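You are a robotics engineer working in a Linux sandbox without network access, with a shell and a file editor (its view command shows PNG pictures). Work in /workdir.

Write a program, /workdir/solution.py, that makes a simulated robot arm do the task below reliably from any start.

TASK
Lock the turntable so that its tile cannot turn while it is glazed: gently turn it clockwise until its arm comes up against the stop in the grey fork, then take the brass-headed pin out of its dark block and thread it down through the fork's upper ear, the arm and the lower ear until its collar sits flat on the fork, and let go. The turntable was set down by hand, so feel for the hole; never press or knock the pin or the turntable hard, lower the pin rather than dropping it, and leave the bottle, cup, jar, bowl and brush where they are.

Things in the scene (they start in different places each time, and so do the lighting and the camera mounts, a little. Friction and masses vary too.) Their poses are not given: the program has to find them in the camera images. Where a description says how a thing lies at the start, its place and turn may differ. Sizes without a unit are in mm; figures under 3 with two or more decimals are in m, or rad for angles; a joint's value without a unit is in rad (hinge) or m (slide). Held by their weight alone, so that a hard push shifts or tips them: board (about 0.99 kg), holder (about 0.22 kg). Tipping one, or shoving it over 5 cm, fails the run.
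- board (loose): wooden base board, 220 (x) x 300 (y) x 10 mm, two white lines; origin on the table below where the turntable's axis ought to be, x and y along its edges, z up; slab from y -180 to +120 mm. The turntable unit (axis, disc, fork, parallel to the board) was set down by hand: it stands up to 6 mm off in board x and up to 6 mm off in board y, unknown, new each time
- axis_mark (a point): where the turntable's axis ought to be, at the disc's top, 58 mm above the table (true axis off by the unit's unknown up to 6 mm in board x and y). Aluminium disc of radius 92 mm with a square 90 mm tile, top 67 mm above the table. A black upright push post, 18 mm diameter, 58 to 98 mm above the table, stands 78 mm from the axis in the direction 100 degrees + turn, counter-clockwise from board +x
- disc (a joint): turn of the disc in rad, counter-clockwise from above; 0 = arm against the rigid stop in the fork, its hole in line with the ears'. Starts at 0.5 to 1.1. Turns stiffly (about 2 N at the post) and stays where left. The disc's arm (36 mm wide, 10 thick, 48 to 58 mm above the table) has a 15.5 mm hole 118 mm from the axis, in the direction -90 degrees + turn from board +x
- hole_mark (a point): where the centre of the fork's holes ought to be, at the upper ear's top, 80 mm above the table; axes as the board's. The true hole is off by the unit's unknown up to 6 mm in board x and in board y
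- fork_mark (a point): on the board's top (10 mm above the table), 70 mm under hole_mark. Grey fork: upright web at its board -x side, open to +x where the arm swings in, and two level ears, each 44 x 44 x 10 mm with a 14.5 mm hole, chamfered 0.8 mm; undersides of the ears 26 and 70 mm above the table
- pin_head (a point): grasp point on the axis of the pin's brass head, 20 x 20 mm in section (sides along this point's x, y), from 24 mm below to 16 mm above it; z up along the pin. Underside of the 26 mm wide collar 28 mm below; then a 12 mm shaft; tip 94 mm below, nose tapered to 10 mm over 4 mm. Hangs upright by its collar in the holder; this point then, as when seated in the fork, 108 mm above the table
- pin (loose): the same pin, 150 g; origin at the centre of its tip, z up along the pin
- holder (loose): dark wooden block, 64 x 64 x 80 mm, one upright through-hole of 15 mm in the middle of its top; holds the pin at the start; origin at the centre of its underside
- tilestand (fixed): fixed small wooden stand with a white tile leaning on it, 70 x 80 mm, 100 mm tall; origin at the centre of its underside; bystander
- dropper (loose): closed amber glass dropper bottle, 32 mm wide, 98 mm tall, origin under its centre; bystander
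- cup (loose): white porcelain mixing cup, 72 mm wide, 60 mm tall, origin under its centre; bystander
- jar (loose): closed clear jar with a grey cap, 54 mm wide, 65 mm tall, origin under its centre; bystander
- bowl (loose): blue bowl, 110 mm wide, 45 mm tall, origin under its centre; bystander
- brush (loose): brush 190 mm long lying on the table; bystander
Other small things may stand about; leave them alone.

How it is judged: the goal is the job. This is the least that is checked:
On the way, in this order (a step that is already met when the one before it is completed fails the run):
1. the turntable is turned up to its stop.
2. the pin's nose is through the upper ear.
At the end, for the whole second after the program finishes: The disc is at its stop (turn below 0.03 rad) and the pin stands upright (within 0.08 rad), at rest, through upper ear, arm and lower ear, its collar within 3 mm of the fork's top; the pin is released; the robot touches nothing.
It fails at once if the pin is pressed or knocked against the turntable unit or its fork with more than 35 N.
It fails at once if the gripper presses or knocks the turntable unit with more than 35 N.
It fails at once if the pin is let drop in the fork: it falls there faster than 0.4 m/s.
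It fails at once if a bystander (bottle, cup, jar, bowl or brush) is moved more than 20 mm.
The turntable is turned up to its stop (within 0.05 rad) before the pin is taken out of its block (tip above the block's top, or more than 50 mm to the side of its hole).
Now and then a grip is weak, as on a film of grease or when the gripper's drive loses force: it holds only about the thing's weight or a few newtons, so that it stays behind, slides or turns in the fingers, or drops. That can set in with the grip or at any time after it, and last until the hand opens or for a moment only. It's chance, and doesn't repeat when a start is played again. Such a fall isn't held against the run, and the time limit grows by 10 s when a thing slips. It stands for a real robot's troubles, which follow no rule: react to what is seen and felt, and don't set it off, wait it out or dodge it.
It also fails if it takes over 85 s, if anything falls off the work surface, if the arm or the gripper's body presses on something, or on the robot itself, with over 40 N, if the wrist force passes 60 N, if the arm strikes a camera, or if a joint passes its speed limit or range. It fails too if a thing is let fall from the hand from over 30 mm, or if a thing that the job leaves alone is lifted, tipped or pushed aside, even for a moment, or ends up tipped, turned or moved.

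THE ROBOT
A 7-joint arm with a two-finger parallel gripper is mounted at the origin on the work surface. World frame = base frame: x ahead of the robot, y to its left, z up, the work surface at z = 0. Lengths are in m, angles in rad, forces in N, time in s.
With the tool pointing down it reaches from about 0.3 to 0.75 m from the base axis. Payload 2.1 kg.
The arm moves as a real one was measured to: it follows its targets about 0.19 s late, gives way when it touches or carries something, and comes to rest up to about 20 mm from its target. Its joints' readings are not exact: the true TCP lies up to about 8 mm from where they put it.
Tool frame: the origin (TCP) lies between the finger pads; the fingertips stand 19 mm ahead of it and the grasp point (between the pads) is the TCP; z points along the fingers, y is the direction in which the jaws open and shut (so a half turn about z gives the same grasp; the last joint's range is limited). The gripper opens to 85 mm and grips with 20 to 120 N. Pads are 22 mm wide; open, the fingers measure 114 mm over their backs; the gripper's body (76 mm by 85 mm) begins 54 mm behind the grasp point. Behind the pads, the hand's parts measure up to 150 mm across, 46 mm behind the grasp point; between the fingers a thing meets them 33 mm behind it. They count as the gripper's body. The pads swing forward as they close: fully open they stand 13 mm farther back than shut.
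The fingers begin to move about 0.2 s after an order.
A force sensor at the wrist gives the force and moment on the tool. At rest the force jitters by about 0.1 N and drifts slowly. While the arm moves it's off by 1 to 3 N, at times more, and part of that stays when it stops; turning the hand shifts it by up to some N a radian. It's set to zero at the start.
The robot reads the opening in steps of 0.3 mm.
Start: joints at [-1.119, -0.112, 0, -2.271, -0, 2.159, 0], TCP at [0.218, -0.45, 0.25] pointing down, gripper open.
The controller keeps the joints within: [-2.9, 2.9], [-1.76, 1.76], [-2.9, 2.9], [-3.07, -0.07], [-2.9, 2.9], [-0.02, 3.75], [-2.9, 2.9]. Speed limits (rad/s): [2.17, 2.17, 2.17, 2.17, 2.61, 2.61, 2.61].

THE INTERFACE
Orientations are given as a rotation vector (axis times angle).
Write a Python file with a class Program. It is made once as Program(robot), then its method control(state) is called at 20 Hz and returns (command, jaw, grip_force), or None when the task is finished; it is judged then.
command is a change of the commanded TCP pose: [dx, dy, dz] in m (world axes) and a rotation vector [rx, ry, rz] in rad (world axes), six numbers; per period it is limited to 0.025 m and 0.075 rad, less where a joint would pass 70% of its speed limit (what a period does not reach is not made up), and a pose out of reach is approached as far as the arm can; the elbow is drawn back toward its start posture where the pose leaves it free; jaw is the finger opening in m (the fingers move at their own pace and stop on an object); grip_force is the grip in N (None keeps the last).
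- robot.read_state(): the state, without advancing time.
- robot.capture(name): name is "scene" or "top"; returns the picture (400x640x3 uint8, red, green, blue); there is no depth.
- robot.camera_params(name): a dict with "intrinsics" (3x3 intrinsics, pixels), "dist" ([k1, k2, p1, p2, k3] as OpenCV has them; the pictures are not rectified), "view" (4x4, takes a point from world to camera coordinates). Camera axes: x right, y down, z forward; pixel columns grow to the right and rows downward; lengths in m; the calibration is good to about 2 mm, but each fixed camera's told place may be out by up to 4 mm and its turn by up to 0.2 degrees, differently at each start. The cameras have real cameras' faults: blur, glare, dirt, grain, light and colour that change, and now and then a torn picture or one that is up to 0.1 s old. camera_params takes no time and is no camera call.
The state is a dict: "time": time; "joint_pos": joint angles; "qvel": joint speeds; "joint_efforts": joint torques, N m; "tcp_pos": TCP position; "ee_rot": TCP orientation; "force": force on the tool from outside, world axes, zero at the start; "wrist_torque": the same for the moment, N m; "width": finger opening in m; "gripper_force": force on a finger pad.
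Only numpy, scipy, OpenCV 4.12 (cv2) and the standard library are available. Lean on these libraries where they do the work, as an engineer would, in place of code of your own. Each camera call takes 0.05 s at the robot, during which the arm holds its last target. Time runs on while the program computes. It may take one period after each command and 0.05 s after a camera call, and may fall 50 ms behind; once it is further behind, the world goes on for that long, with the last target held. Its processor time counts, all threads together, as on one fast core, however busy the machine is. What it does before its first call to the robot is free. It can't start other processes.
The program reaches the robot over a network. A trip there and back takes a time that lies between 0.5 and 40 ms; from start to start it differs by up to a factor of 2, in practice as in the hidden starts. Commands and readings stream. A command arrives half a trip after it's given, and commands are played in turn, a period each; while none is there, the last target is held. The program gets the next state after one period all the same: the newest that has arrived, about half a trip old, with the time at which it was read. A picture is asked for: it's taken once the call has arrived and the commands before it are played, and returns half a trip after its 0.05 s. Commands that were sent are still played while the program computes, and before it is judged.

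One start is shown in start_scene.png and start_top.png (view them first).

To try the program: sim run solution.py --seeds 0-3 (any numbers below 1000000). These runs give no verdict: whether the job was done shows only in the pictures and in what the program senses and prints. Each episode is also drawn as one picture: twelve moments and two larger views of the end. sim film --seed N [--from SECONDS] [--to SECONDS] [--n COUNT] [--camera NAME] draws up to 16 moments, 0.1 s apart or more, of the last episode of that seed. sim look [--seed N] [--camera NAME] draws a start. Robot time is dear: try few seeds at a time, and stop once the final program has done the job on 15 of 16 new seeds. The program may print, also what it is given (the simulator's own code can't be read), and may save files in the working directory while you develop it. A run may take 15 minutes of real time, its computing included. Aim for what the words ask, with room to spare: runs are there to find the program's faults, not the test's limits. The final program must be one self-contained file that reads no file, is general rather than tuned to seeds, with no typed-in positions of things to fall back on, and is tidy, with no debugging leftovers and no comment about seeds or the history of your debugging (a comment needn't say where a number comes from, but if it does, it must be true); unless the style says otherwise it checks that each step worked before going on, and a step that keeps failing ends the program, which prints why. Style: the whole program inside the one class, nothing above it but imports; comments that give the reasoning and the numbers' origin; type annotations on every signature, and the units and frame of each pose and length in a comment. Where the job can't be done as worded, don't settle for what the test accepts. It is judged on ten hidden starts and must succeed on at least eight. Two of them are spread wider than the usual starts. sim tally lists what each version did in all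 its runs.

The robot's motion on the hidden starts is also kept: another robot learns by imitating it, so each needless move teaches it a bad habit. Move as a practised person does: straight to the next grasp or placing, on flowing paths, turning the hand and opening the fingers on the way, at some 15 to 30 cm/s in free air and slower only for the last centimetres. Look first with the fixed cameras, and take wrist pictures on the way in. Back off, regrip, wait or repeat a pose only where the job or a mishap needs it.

View /workdir/start_scene.png

View /workdir/start_top.png

```bash
cd /workdir; ls -la; sim --help; sim run --help; sim look --help; sim film --help; nproc; python3 -c "import numpy, scipy, cv2; print(numpy.__version__, scipy.__version__, cv2.__version__)"
```

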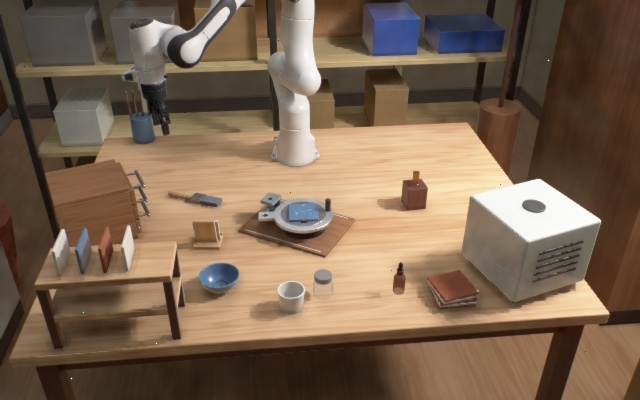

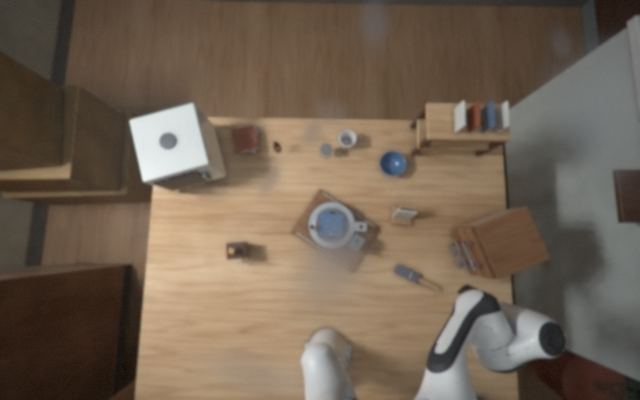

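```text
total 552
drwxr-xr-x  3 agent agent   4096 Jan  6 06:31 .
drwxr-xr-x 23 root  root    4096 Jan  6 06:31 ..
drwxr-xr-x  2 agent agent   4096 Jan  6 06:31 pics
-rw-r--r--  1 agent agent 266380 Jan  1  1970 start_scene.png
-rw-r--r--  1 agent agent 281761 Jan  1  1970 start_top.png
usage: sim [-h] {run,look,film,tally} ...

positional arguments:
  {run,look,film,tally}

options:
  -h, --help            show this help message and exit
usage: sim run [-h] [--seeds SEEDS] [--film] program

positional arguments:
  program

options:
  -h, --help     show this help message and exit
  --seeds SEEDS
  --film
usage: sim look [-h] [--seed SEED] [--camera CAMERA]

options:
  -h, --help       show this help message and exit
  --seed SEED
  --camera CAMERA
usage: sim film [-h] [--seed SEED] [--from START] [--to STOP] [--n N]
                [--camera CAMERA]

options:
  -h, --help       show this help message and exit
  --seed SEED
  --from START
  --to STOP
  --n N
  --camera CAMERA
4
2.3.5 1.16.1 4.12.0
```

```bash
cd /workdir; mkdir -p data; cat > grab.py <<'E'
import numpy as np, pickle, os, glob, time
class Program:
    def __init__(s, robot):
        s.r=robot
        d={'state':robot.read_state()}
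        for n in ('scene','top'):
            d[n+'_p']=robot.camera_params(n); d[n]=[]
        for i in range(6):
            for n in ('scene','top'):
                d[n].append(robot.capture(n))
        h=int(np.sum(d['top_p']['view'])*1e6)
        pickle.dump(d,open('/workdir/data/g_%d.pkl'%time.time_ns(),'wb'))
        print(d['state'],d['scene_p'],d['top_p'], robot.read_state()['time'])
    def control(s, st):
        return None
E
time sim run grab.py --seeds 0-1; ls data pics; sim tally; sim look --seed 2; ls pics
```

```text
seed 0: ran (2.08 s)
  peaks (forces smoothed over 0.04 s; joint_speed as a share of its limit): {'wrist_N': 0.04, 'joint_speed': 0.0}
  printed:
    {'time': 0.0, 'joint_pos': array([-1.11900915e+00, -1.06998466e-01,  1.74395826e-05, -2.27353509e+00,
           -8.88721753e-08,  2.15874737e+00,  1.69664585e-05]), 'qvel': array([-1.33308540e-03, -7.82142191e-04, -1.38186991e-03, -1.93980805e-04,
            7.23565088e-04,  1.83659797e-03,  5.82997321e-05]), 'joint_efforts': array([-5.80654001e-03, -2.71405483e+01, -1.07280628e-01,  2.32327614e+01,
            5.78580089e-01,  2.68332308e+00,  5.58283498e-03]), 'tcp_pos': array([ 0.21758939, -0.44837707,  0.24674313]), 'ee_rot': array([-2.65904033,  1.66524874,  0.01035775]), 'force': array([0., 0., 0.]), 'wrist_torque': array([-0.00342416, -0.00221487, -0.00515048]), 'gripper_force': 0.0, 'width': 0.08528} {'intrinsics': array([[610. ,   0. , 319.6],
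           [  0. , 610. , 211.1],
           [  0. ,   0. ,   1. ]]), 'dist': array([0.0198, 0.    , 0.    , 0.    , 0.    ]), 'view': array([[ 0.12207255,  0.99250896,  0.00492437, -0.11274717],
           [ 0.54012363, -0.0622678 , -0.83927897, -0.21260743],
           [-0.83268527,  0.10511269, -0.54367874,  2.31215664],
           [ 0.        ,  0.        ,  0.        ,  1.        ]])} {'intrinsics': array([[291.31111111,   0.        , 319.65555556],
           [  0.        , 291.31111111, 205.47777778],
           [  0.        ,   0.        ,   1.        ]]), 'dist': array([0., 0., 0., 0., 0.]), 'view': array([[-0.00591669, -0.99998024,  0.00212617,  0.03307576],
           [-0.99353571,  0.00563749, -0.11337997,  0.55020525],
           [ 0.11336574, -0.00278326, -0.99354943,  1.16806185],
           [ 0.        ,  0.        ,  0.        ,  1.        ]])} 0.775
seed 1: ran (2.12 s)
  peaks (forces smoothed over 0.04 s; joint_speed as a share of its limit): {'wrist_N': 0.04, 'joint_speed': 0.0}
  printed:
    {'time': 0.0, 'joint_pos': array([-1.11899821e+00, -1.06988435e-01,  2.17638227e-06, -2.27354598e+00,
            3.00283940e-06,  2.15877632e+00, -4.66631878e-06]), 'qvel': array([-0.00112997, -0.00026631,  0.00126812,  0.00100762,  0.00089792,
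            0.00078229,  0.00045623]), 'joint_efforts': array([-5.00714135e-03, -2.71346000e+01, -1.04421070e-01,  2.32398422e+01,
            5.83878746e-01,  2.68560764e+00,  5.48970084e-03]), 'tcp_pos': array([ 0.21758908, -0.44837974,  0.24673572]), 'ee_rot': array([-2.65905395,  1.66522824,  0.0103435 ]), 'force': array([0., 0., 0.]), 'wrist_torque': array([ 0.00508255, -0.01162863,  0.00344045]), 'gripper_force': 0.0, 'width': 0.08528} {'intrinsics': array([[610. ,   0. , 319.6],
           [  0. , 610. , 211.1],
           [  0. ,   0. ,   1. ]]), 'dist': array([0.0198, 0.    , 0.    , 0.    , 0.    ]), 'view': array([[ 0.13908573,  0.99025012,  0.00773697, -0.12925456],
           [ 0.5268734 , -0.06738225, -0.84726859, -0.21089778],
           [-0.83848648,  0.12191938, -0.53110835,  2.29786734],
           [ 0.        ,  0.        ,  0.        ,  1.        ]])} {'intrinsics': array([[291.31111111,   0.        , 319.65555556],
           [  0.        , 291.31111111, 205.47777778],
           [  0.        ,   0.        ,   1.        ]]), 'dist': array([0., 0., 0., 0., 0.]), 'view': array([[-2.01208964e-02, -9.99795751e-01, -1.89869835e-03,
             5.34340996e-02],
           [-9.92270907e-01,  2.02019735e-02, -1.22434990e-01,
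             5.47928233e-01],
           [ 1.22448340e-01, -5.79478616e-04, -9.92474719e-01,
             1.18723372e+00],
           [ 0.00000000e+00,  0.00000000e+00,  0.00000000e+00,
             1.00000000e+00]])} 0.8083
2 run
data:
g_1799217140850947503.pkl
g_1799217140922721753.pkl

pics:
version 1, grab.py: 2 runs, on seeds 0-1; peak wrist force 0 N, highest fall 0 mm, largest shift of a thing to be left alone 0 mm
The program as it stands hasn't run.
picture: /workdir/pics/look_1.png
look_1.png

real	0m14.654s
user	0m0.036s
sys	0m0.016s
```

```bash
cd /workdir; sed -i "s/^        print.*//" grab.py; for s in 2 3 4 5 6 7 8 9 10 11 12 13; do sim run grab.py --seeds $s >/dev/null; done; ls data; cat > view.py <<'E'
import pickle,glob,numpy as np,cv2
fs=sorted(glob.glob('data/g_*.pkl'))
D=[pickle.load(open(f,'rb')) for f in fs]
for n in ('scene','top'):
    ims=[np.median(d[n],0).astype('uint8')[:,:,::-1] for d in D[:12]]
    cv2.imwrite(f'pics/all_{n}.png',np.vstack([np.hstack(ims[i:i+3]) for i in range(0,12,3)]))
E
python3 view.py
```

View /workdir/pics/all_scene.png

View /workdir/pics/all_top.png

```text
g_1799217140850947503.pkl
g_1799217140922721753.pkl
g_1799217167038436252.pkl
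g_1799217178949834667.pkl
g_1799217190404476553.pkl
g_1799217202652950161.pkl
g_1799217214105414715.pkl
g_1799217226869013217.pkl
g_1799217239139532357.pkl
g_1799217251453042296.pkl
g_1799217263951505442.pkl
g_1799217276348860647.pkl
g_1799217288265963047.pkl
g_1799217300882216744.pkl
```

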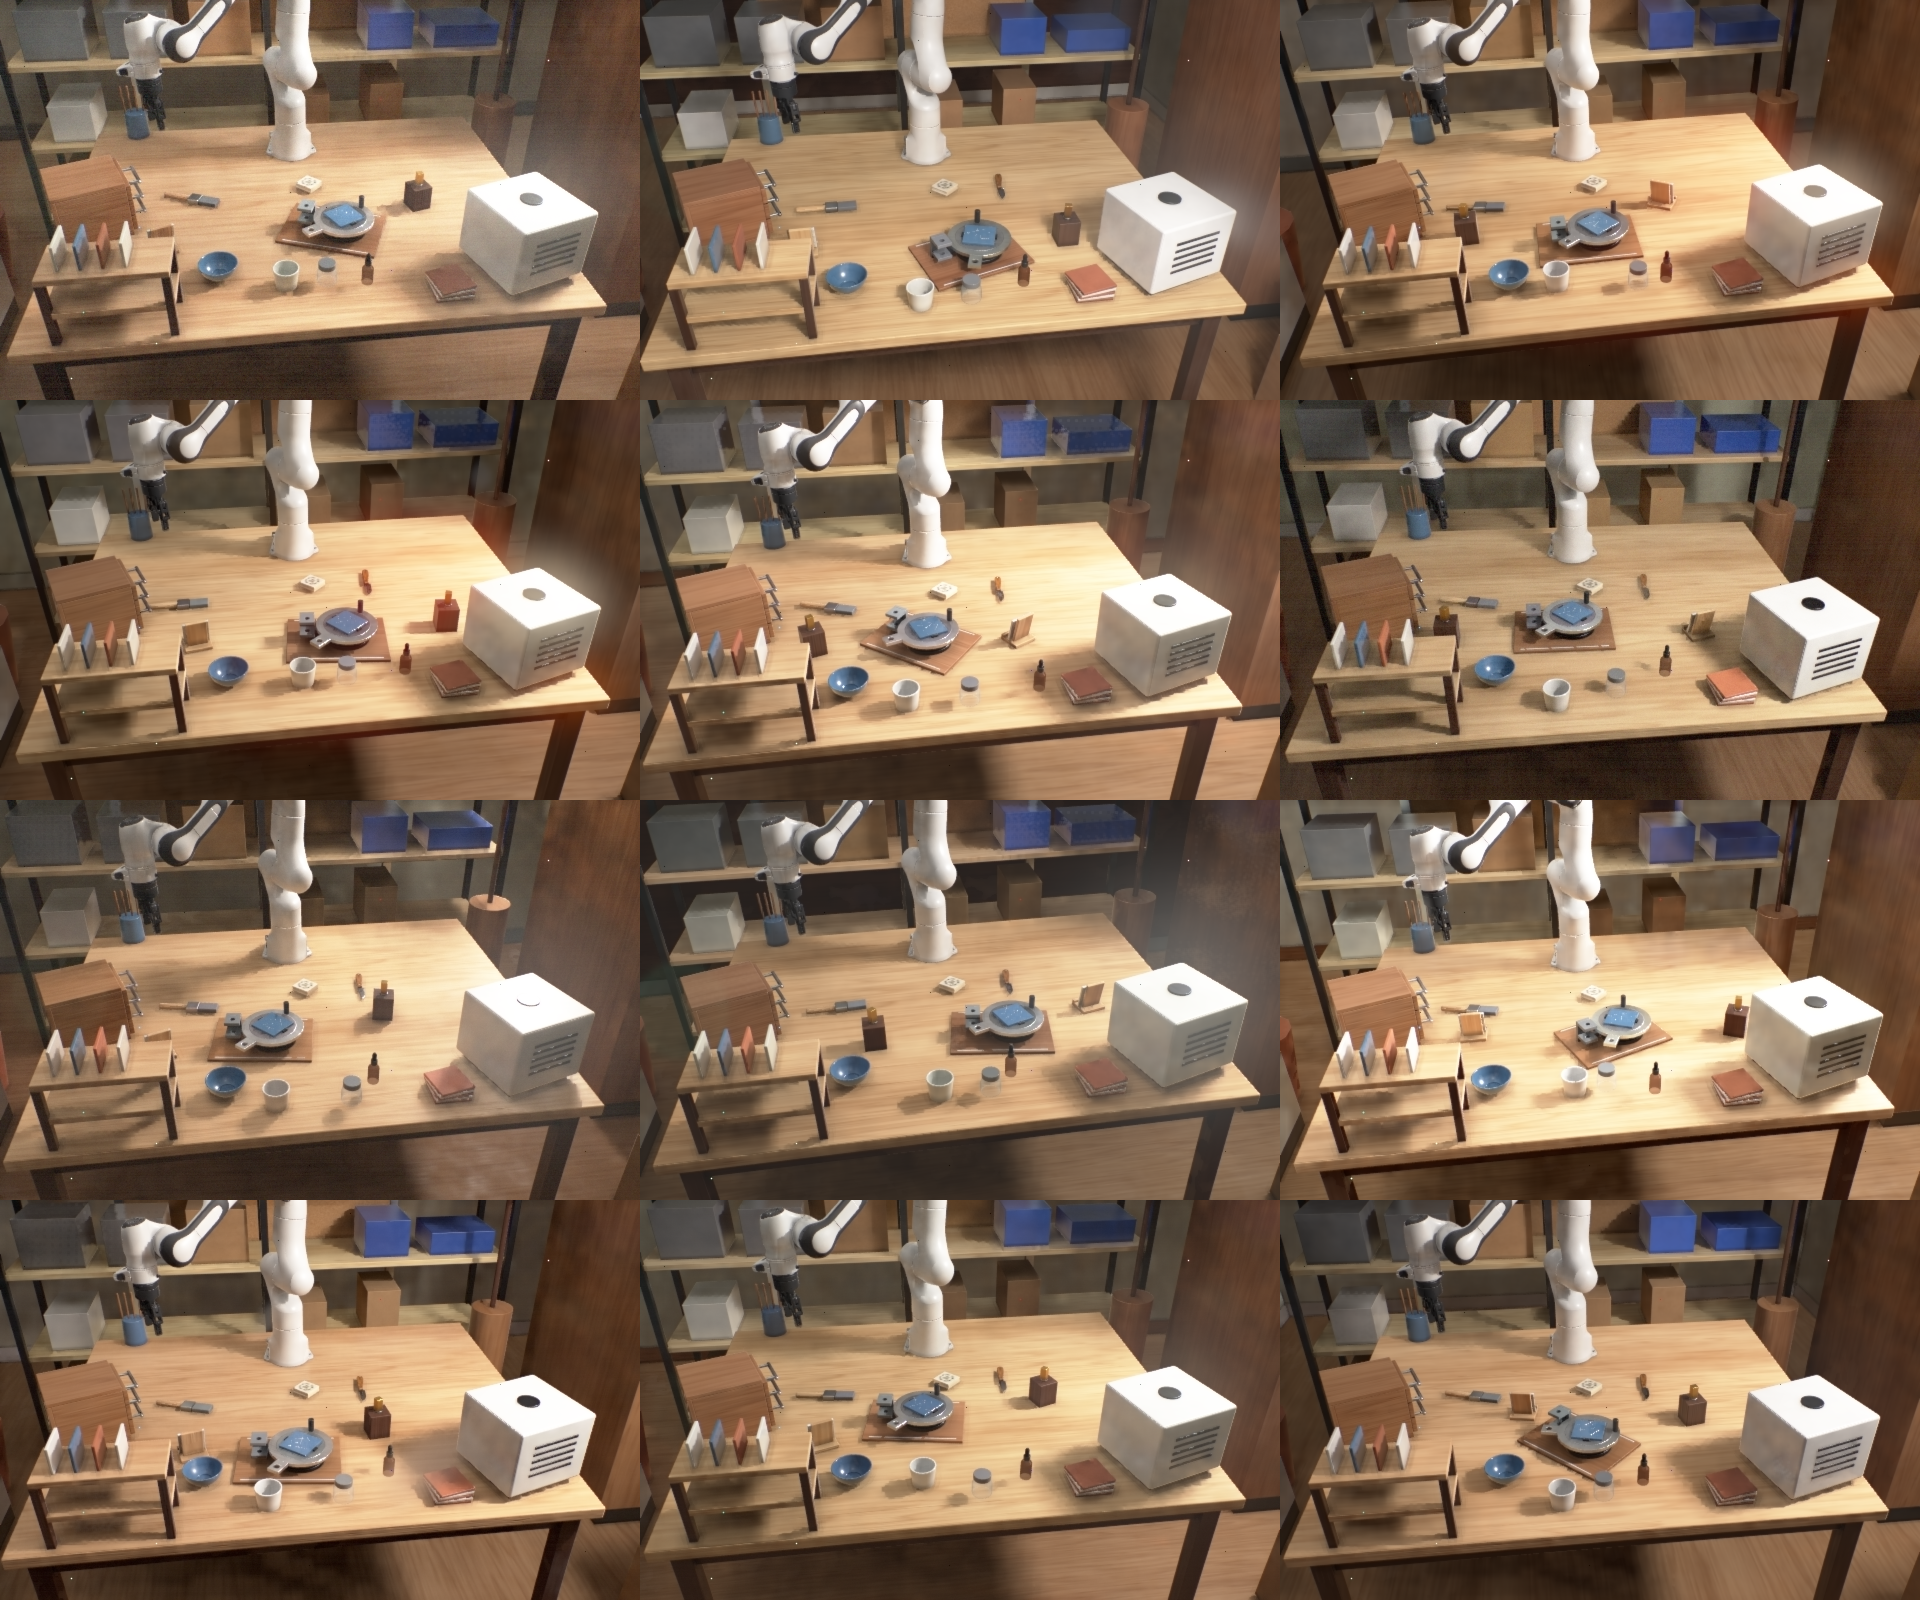

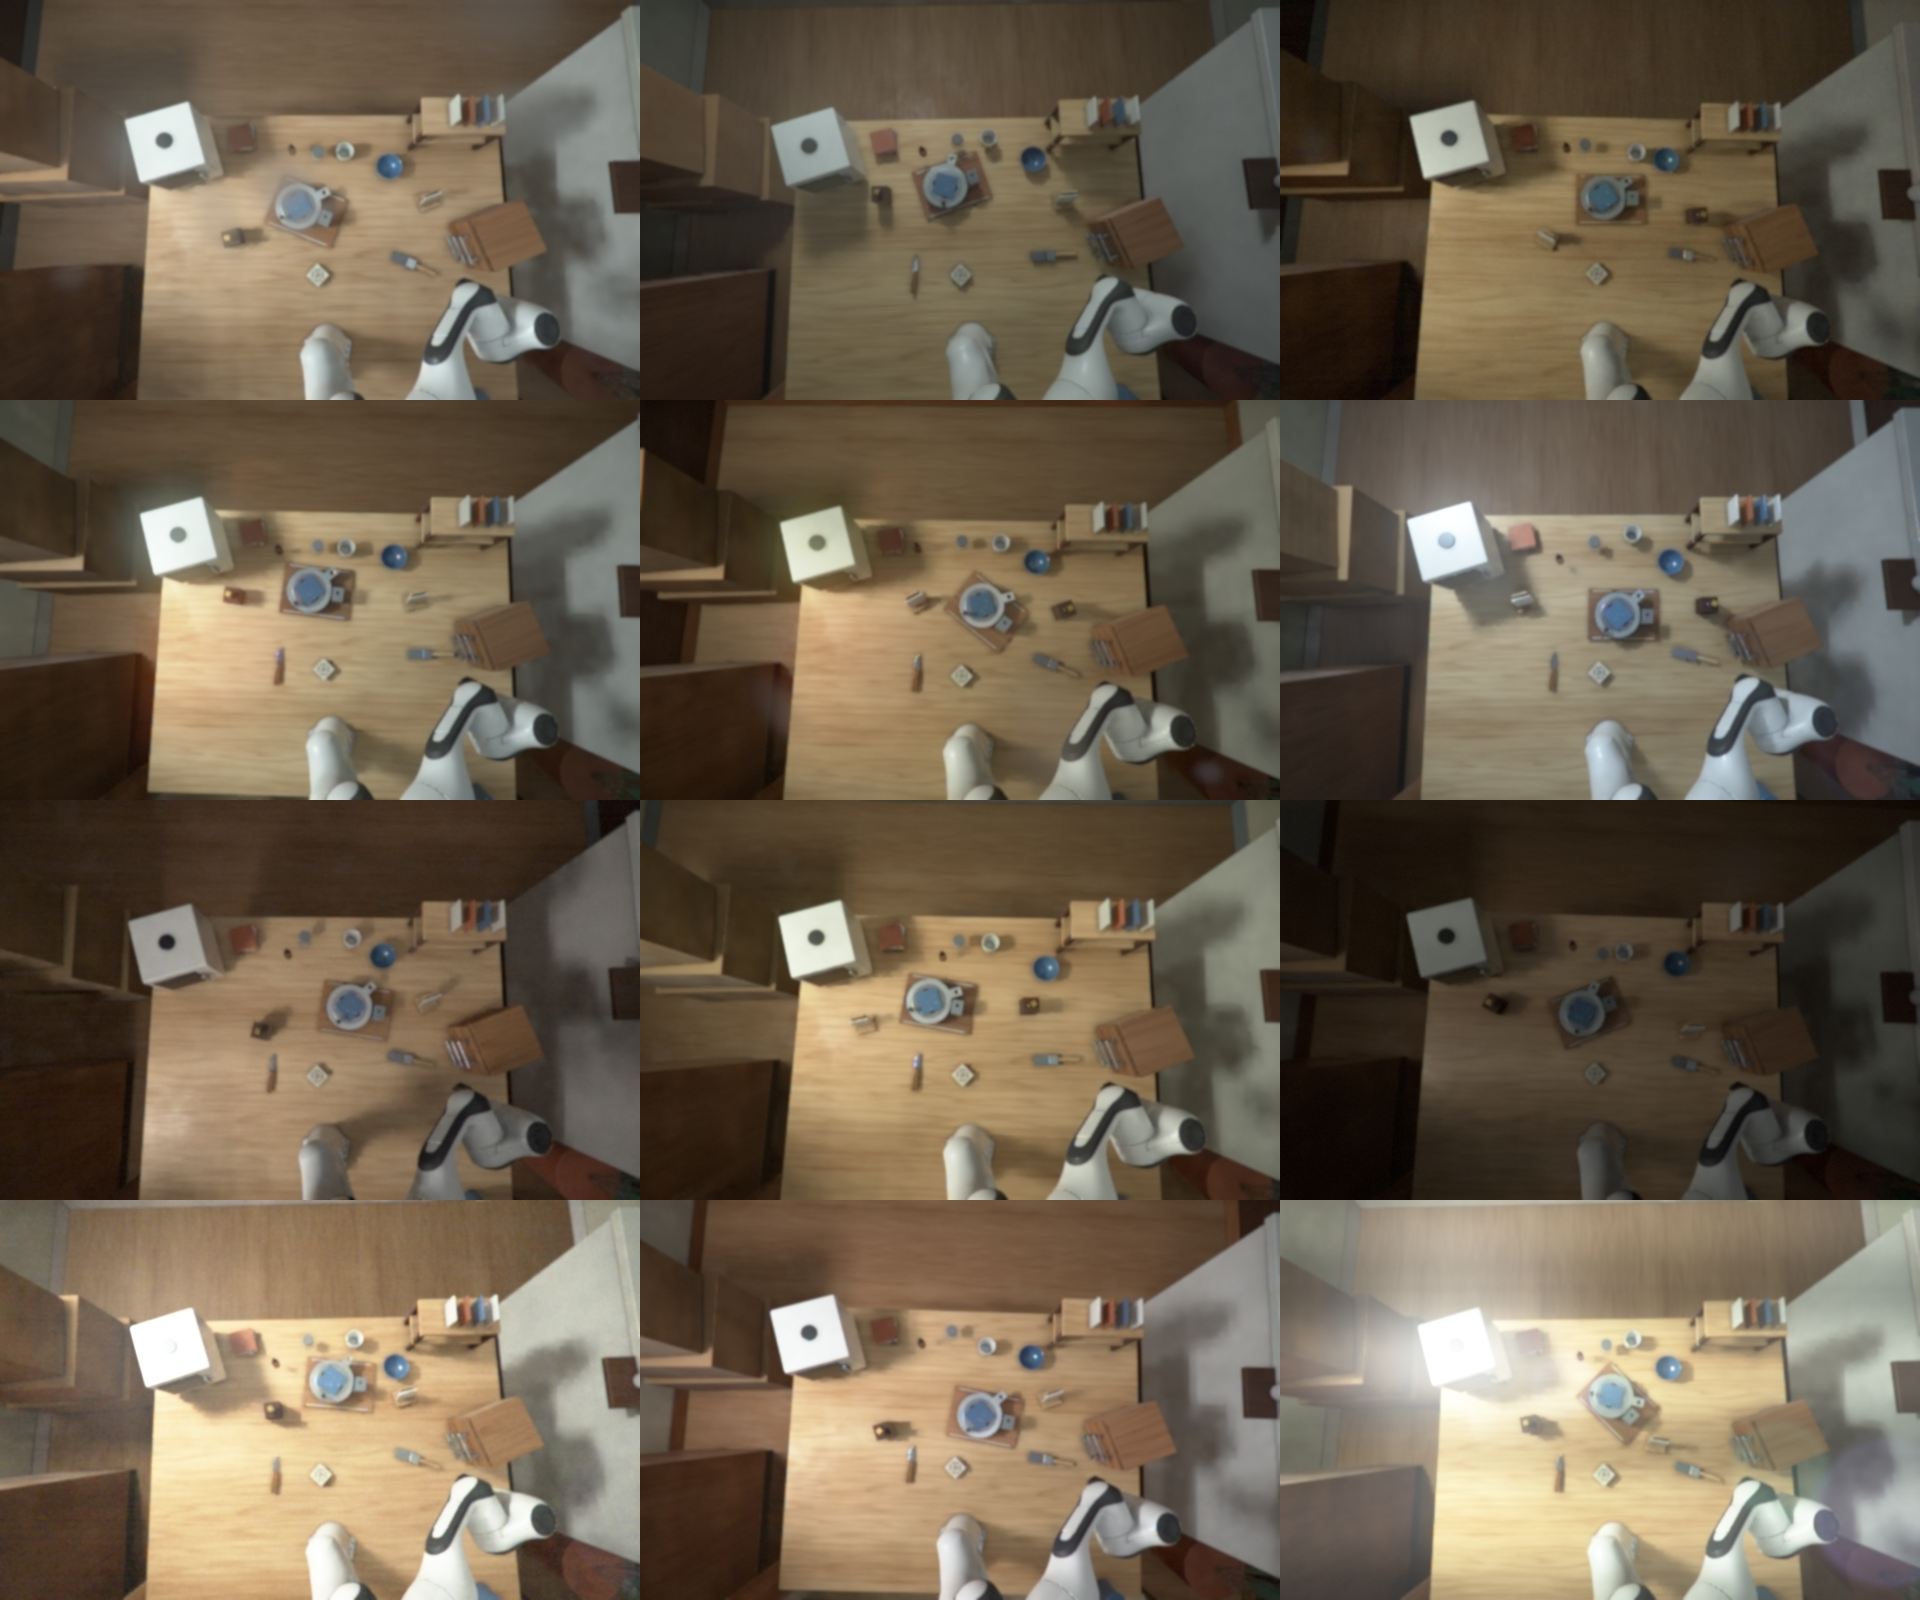

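```bash
cd /workdir; cat > view2.py <<'E'
import pickle,glob,numpy as np,cv2
fs=sorted(glob.glob('data/g_*.pkl'))
D=[pickle.load(open(f,'rb')) for f in fs]
ims=[]
for i in (1,4,7,10):
    d=D[i]
    a=np.mean(d['scene'],0).astype('uint8')[170:290,150:450,::-1]
    b=np.mean(d['top'],0).astype('uint8')[140:260,210:450,::-1]
    ims.append(cv2.resize(np.hstack([a,b]),None,fx=3.6,fy=3.6,interpolation=cv2.INTER_CUBIC))
cv2.imwrite('pics/z.png',np.vstack(ims))
d=D[7]
a=np.mean(d['scene'],0).astype('uint8')[185:265,200:430,::-1]
b=d['scene'][0][185:265,200:430,::-1]
cv2.imwrite('pics/z2.png',cv2.resize(np.vstack([a,b]),None,fx=8,fy=8,interpolation=cv2.INTER_CUBIC))
for d in D:
  for n in ('scene','top'):
    V=d[n+'_p']['view']; print(n,np.round(-V[:3,:3].T@V[:3,3],3),np.round([np.abs(im.astype(float)-np.median(d[n],0)).mean() for im in d[n]],1),end=' ')
  print()
E
python3 view2.py
```

View /workdir/pics/z.png

View /workdir/pics/z2.png

```text
scene [ 2.054 -0.144  1.079] [6.5 4.6 3.6 4.9 6.8 3.6] top [0.414 0.033 1.223] [12.6  3.1  3.3  1.8  1.2  1.4] 
scene [ 2.056 -0.166  1.043] [2.  1.3 0.7 0.7 1.3 2. ] top [0.399 0.043 1.245] [ 1.9  0.9  0.9 10.5  0.9  0.9] 
scene [ 2.074 -0.14   1.067] [1.4 0.9 0.4 0.4 0.9 1.4] top [0.409 0.061 1.249] [6.5 2.7 1.5 1.3 3.4 9. ] 
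scene [ 2.072 -0.156  1.068] [1.6 1.  0.5 0.5 1.  1.5] top [0.422 0.044 1.25 ] [0.9 0.8 5.2 0.9 0.9 0.8] 
scene [ 2.07  -0.13   1.066] [3.8 2.4 1.2 1.2 2.4 3.7] top [0.4  0.03 1.25] [2.8 2.  1.8 1.3 2.2 4.7] 
scene [ 2.059 -0.158  1.066] [3.5 3.5 3.6 3.5 3.5 3.6] top [0.408 0.056 1.237] [ 0.9  0.9  0.7  0.9  3.5 10.5] 
scene [ 2.055 -0.152  1.072] [1.9 1.9 1.9 1.9 1.9 1.9] top [0.436 0.029 1.238] [2.4 2.4 2.5 6.6 2.7 2.6] 
scene [ 2.049 -0.163  1.041] [0.1 0.2 0.4 0.2 0.1 0.4] top [0.397 0.035 1.229] [0.7 8.3 0.8 0.7 3.7 0.7] 
scene [ 2.086 -0.146  1.041] [0.1 0.1 0.1 0.1 0.1 0.1] top [0.43  0.053 1.24 ] [2.5 1.9 1.3 2.2 2.  5. ] 
scene [ 2.063 -0.138  1.053] [0.8 0.8 0.8 0.8 0.8 0.8] top [0.407 0.042 1.249] [2.5 2.5 5.4 2.6 2.8 2.3] 
scene [ 2.057 -0.141  1.064] [0.6 0.6 0.6 0.6 0.6 0.6] top [0.435 0.035 1.255] [4.  0.8 0.8 0.8 4.5 0.8] 
scene [ 2.049 -0.128  1.066] [0.1 0.1 0.1 0.1 0.1 0.1] top [0.406 0.036 1.255] [ 6.2 10.2  3.6  4.2 10.1  5.4] 
scene [ 2.061 -0.14   1.077] [0.2 0.2 0.5 0.2 0.2 0.4] top [0.419 0.05  1.239] [0.8 5.6 0.8 0.8 0.8 0.8] 
scene [ 2.079 -0.145  1.07 ] [0.9 0.9 0.9 0.9 0.9 0.9] top [0.433 0.04  1.25 ] [1.6 1.6 1.6 4.4 5.6 1.6]
```

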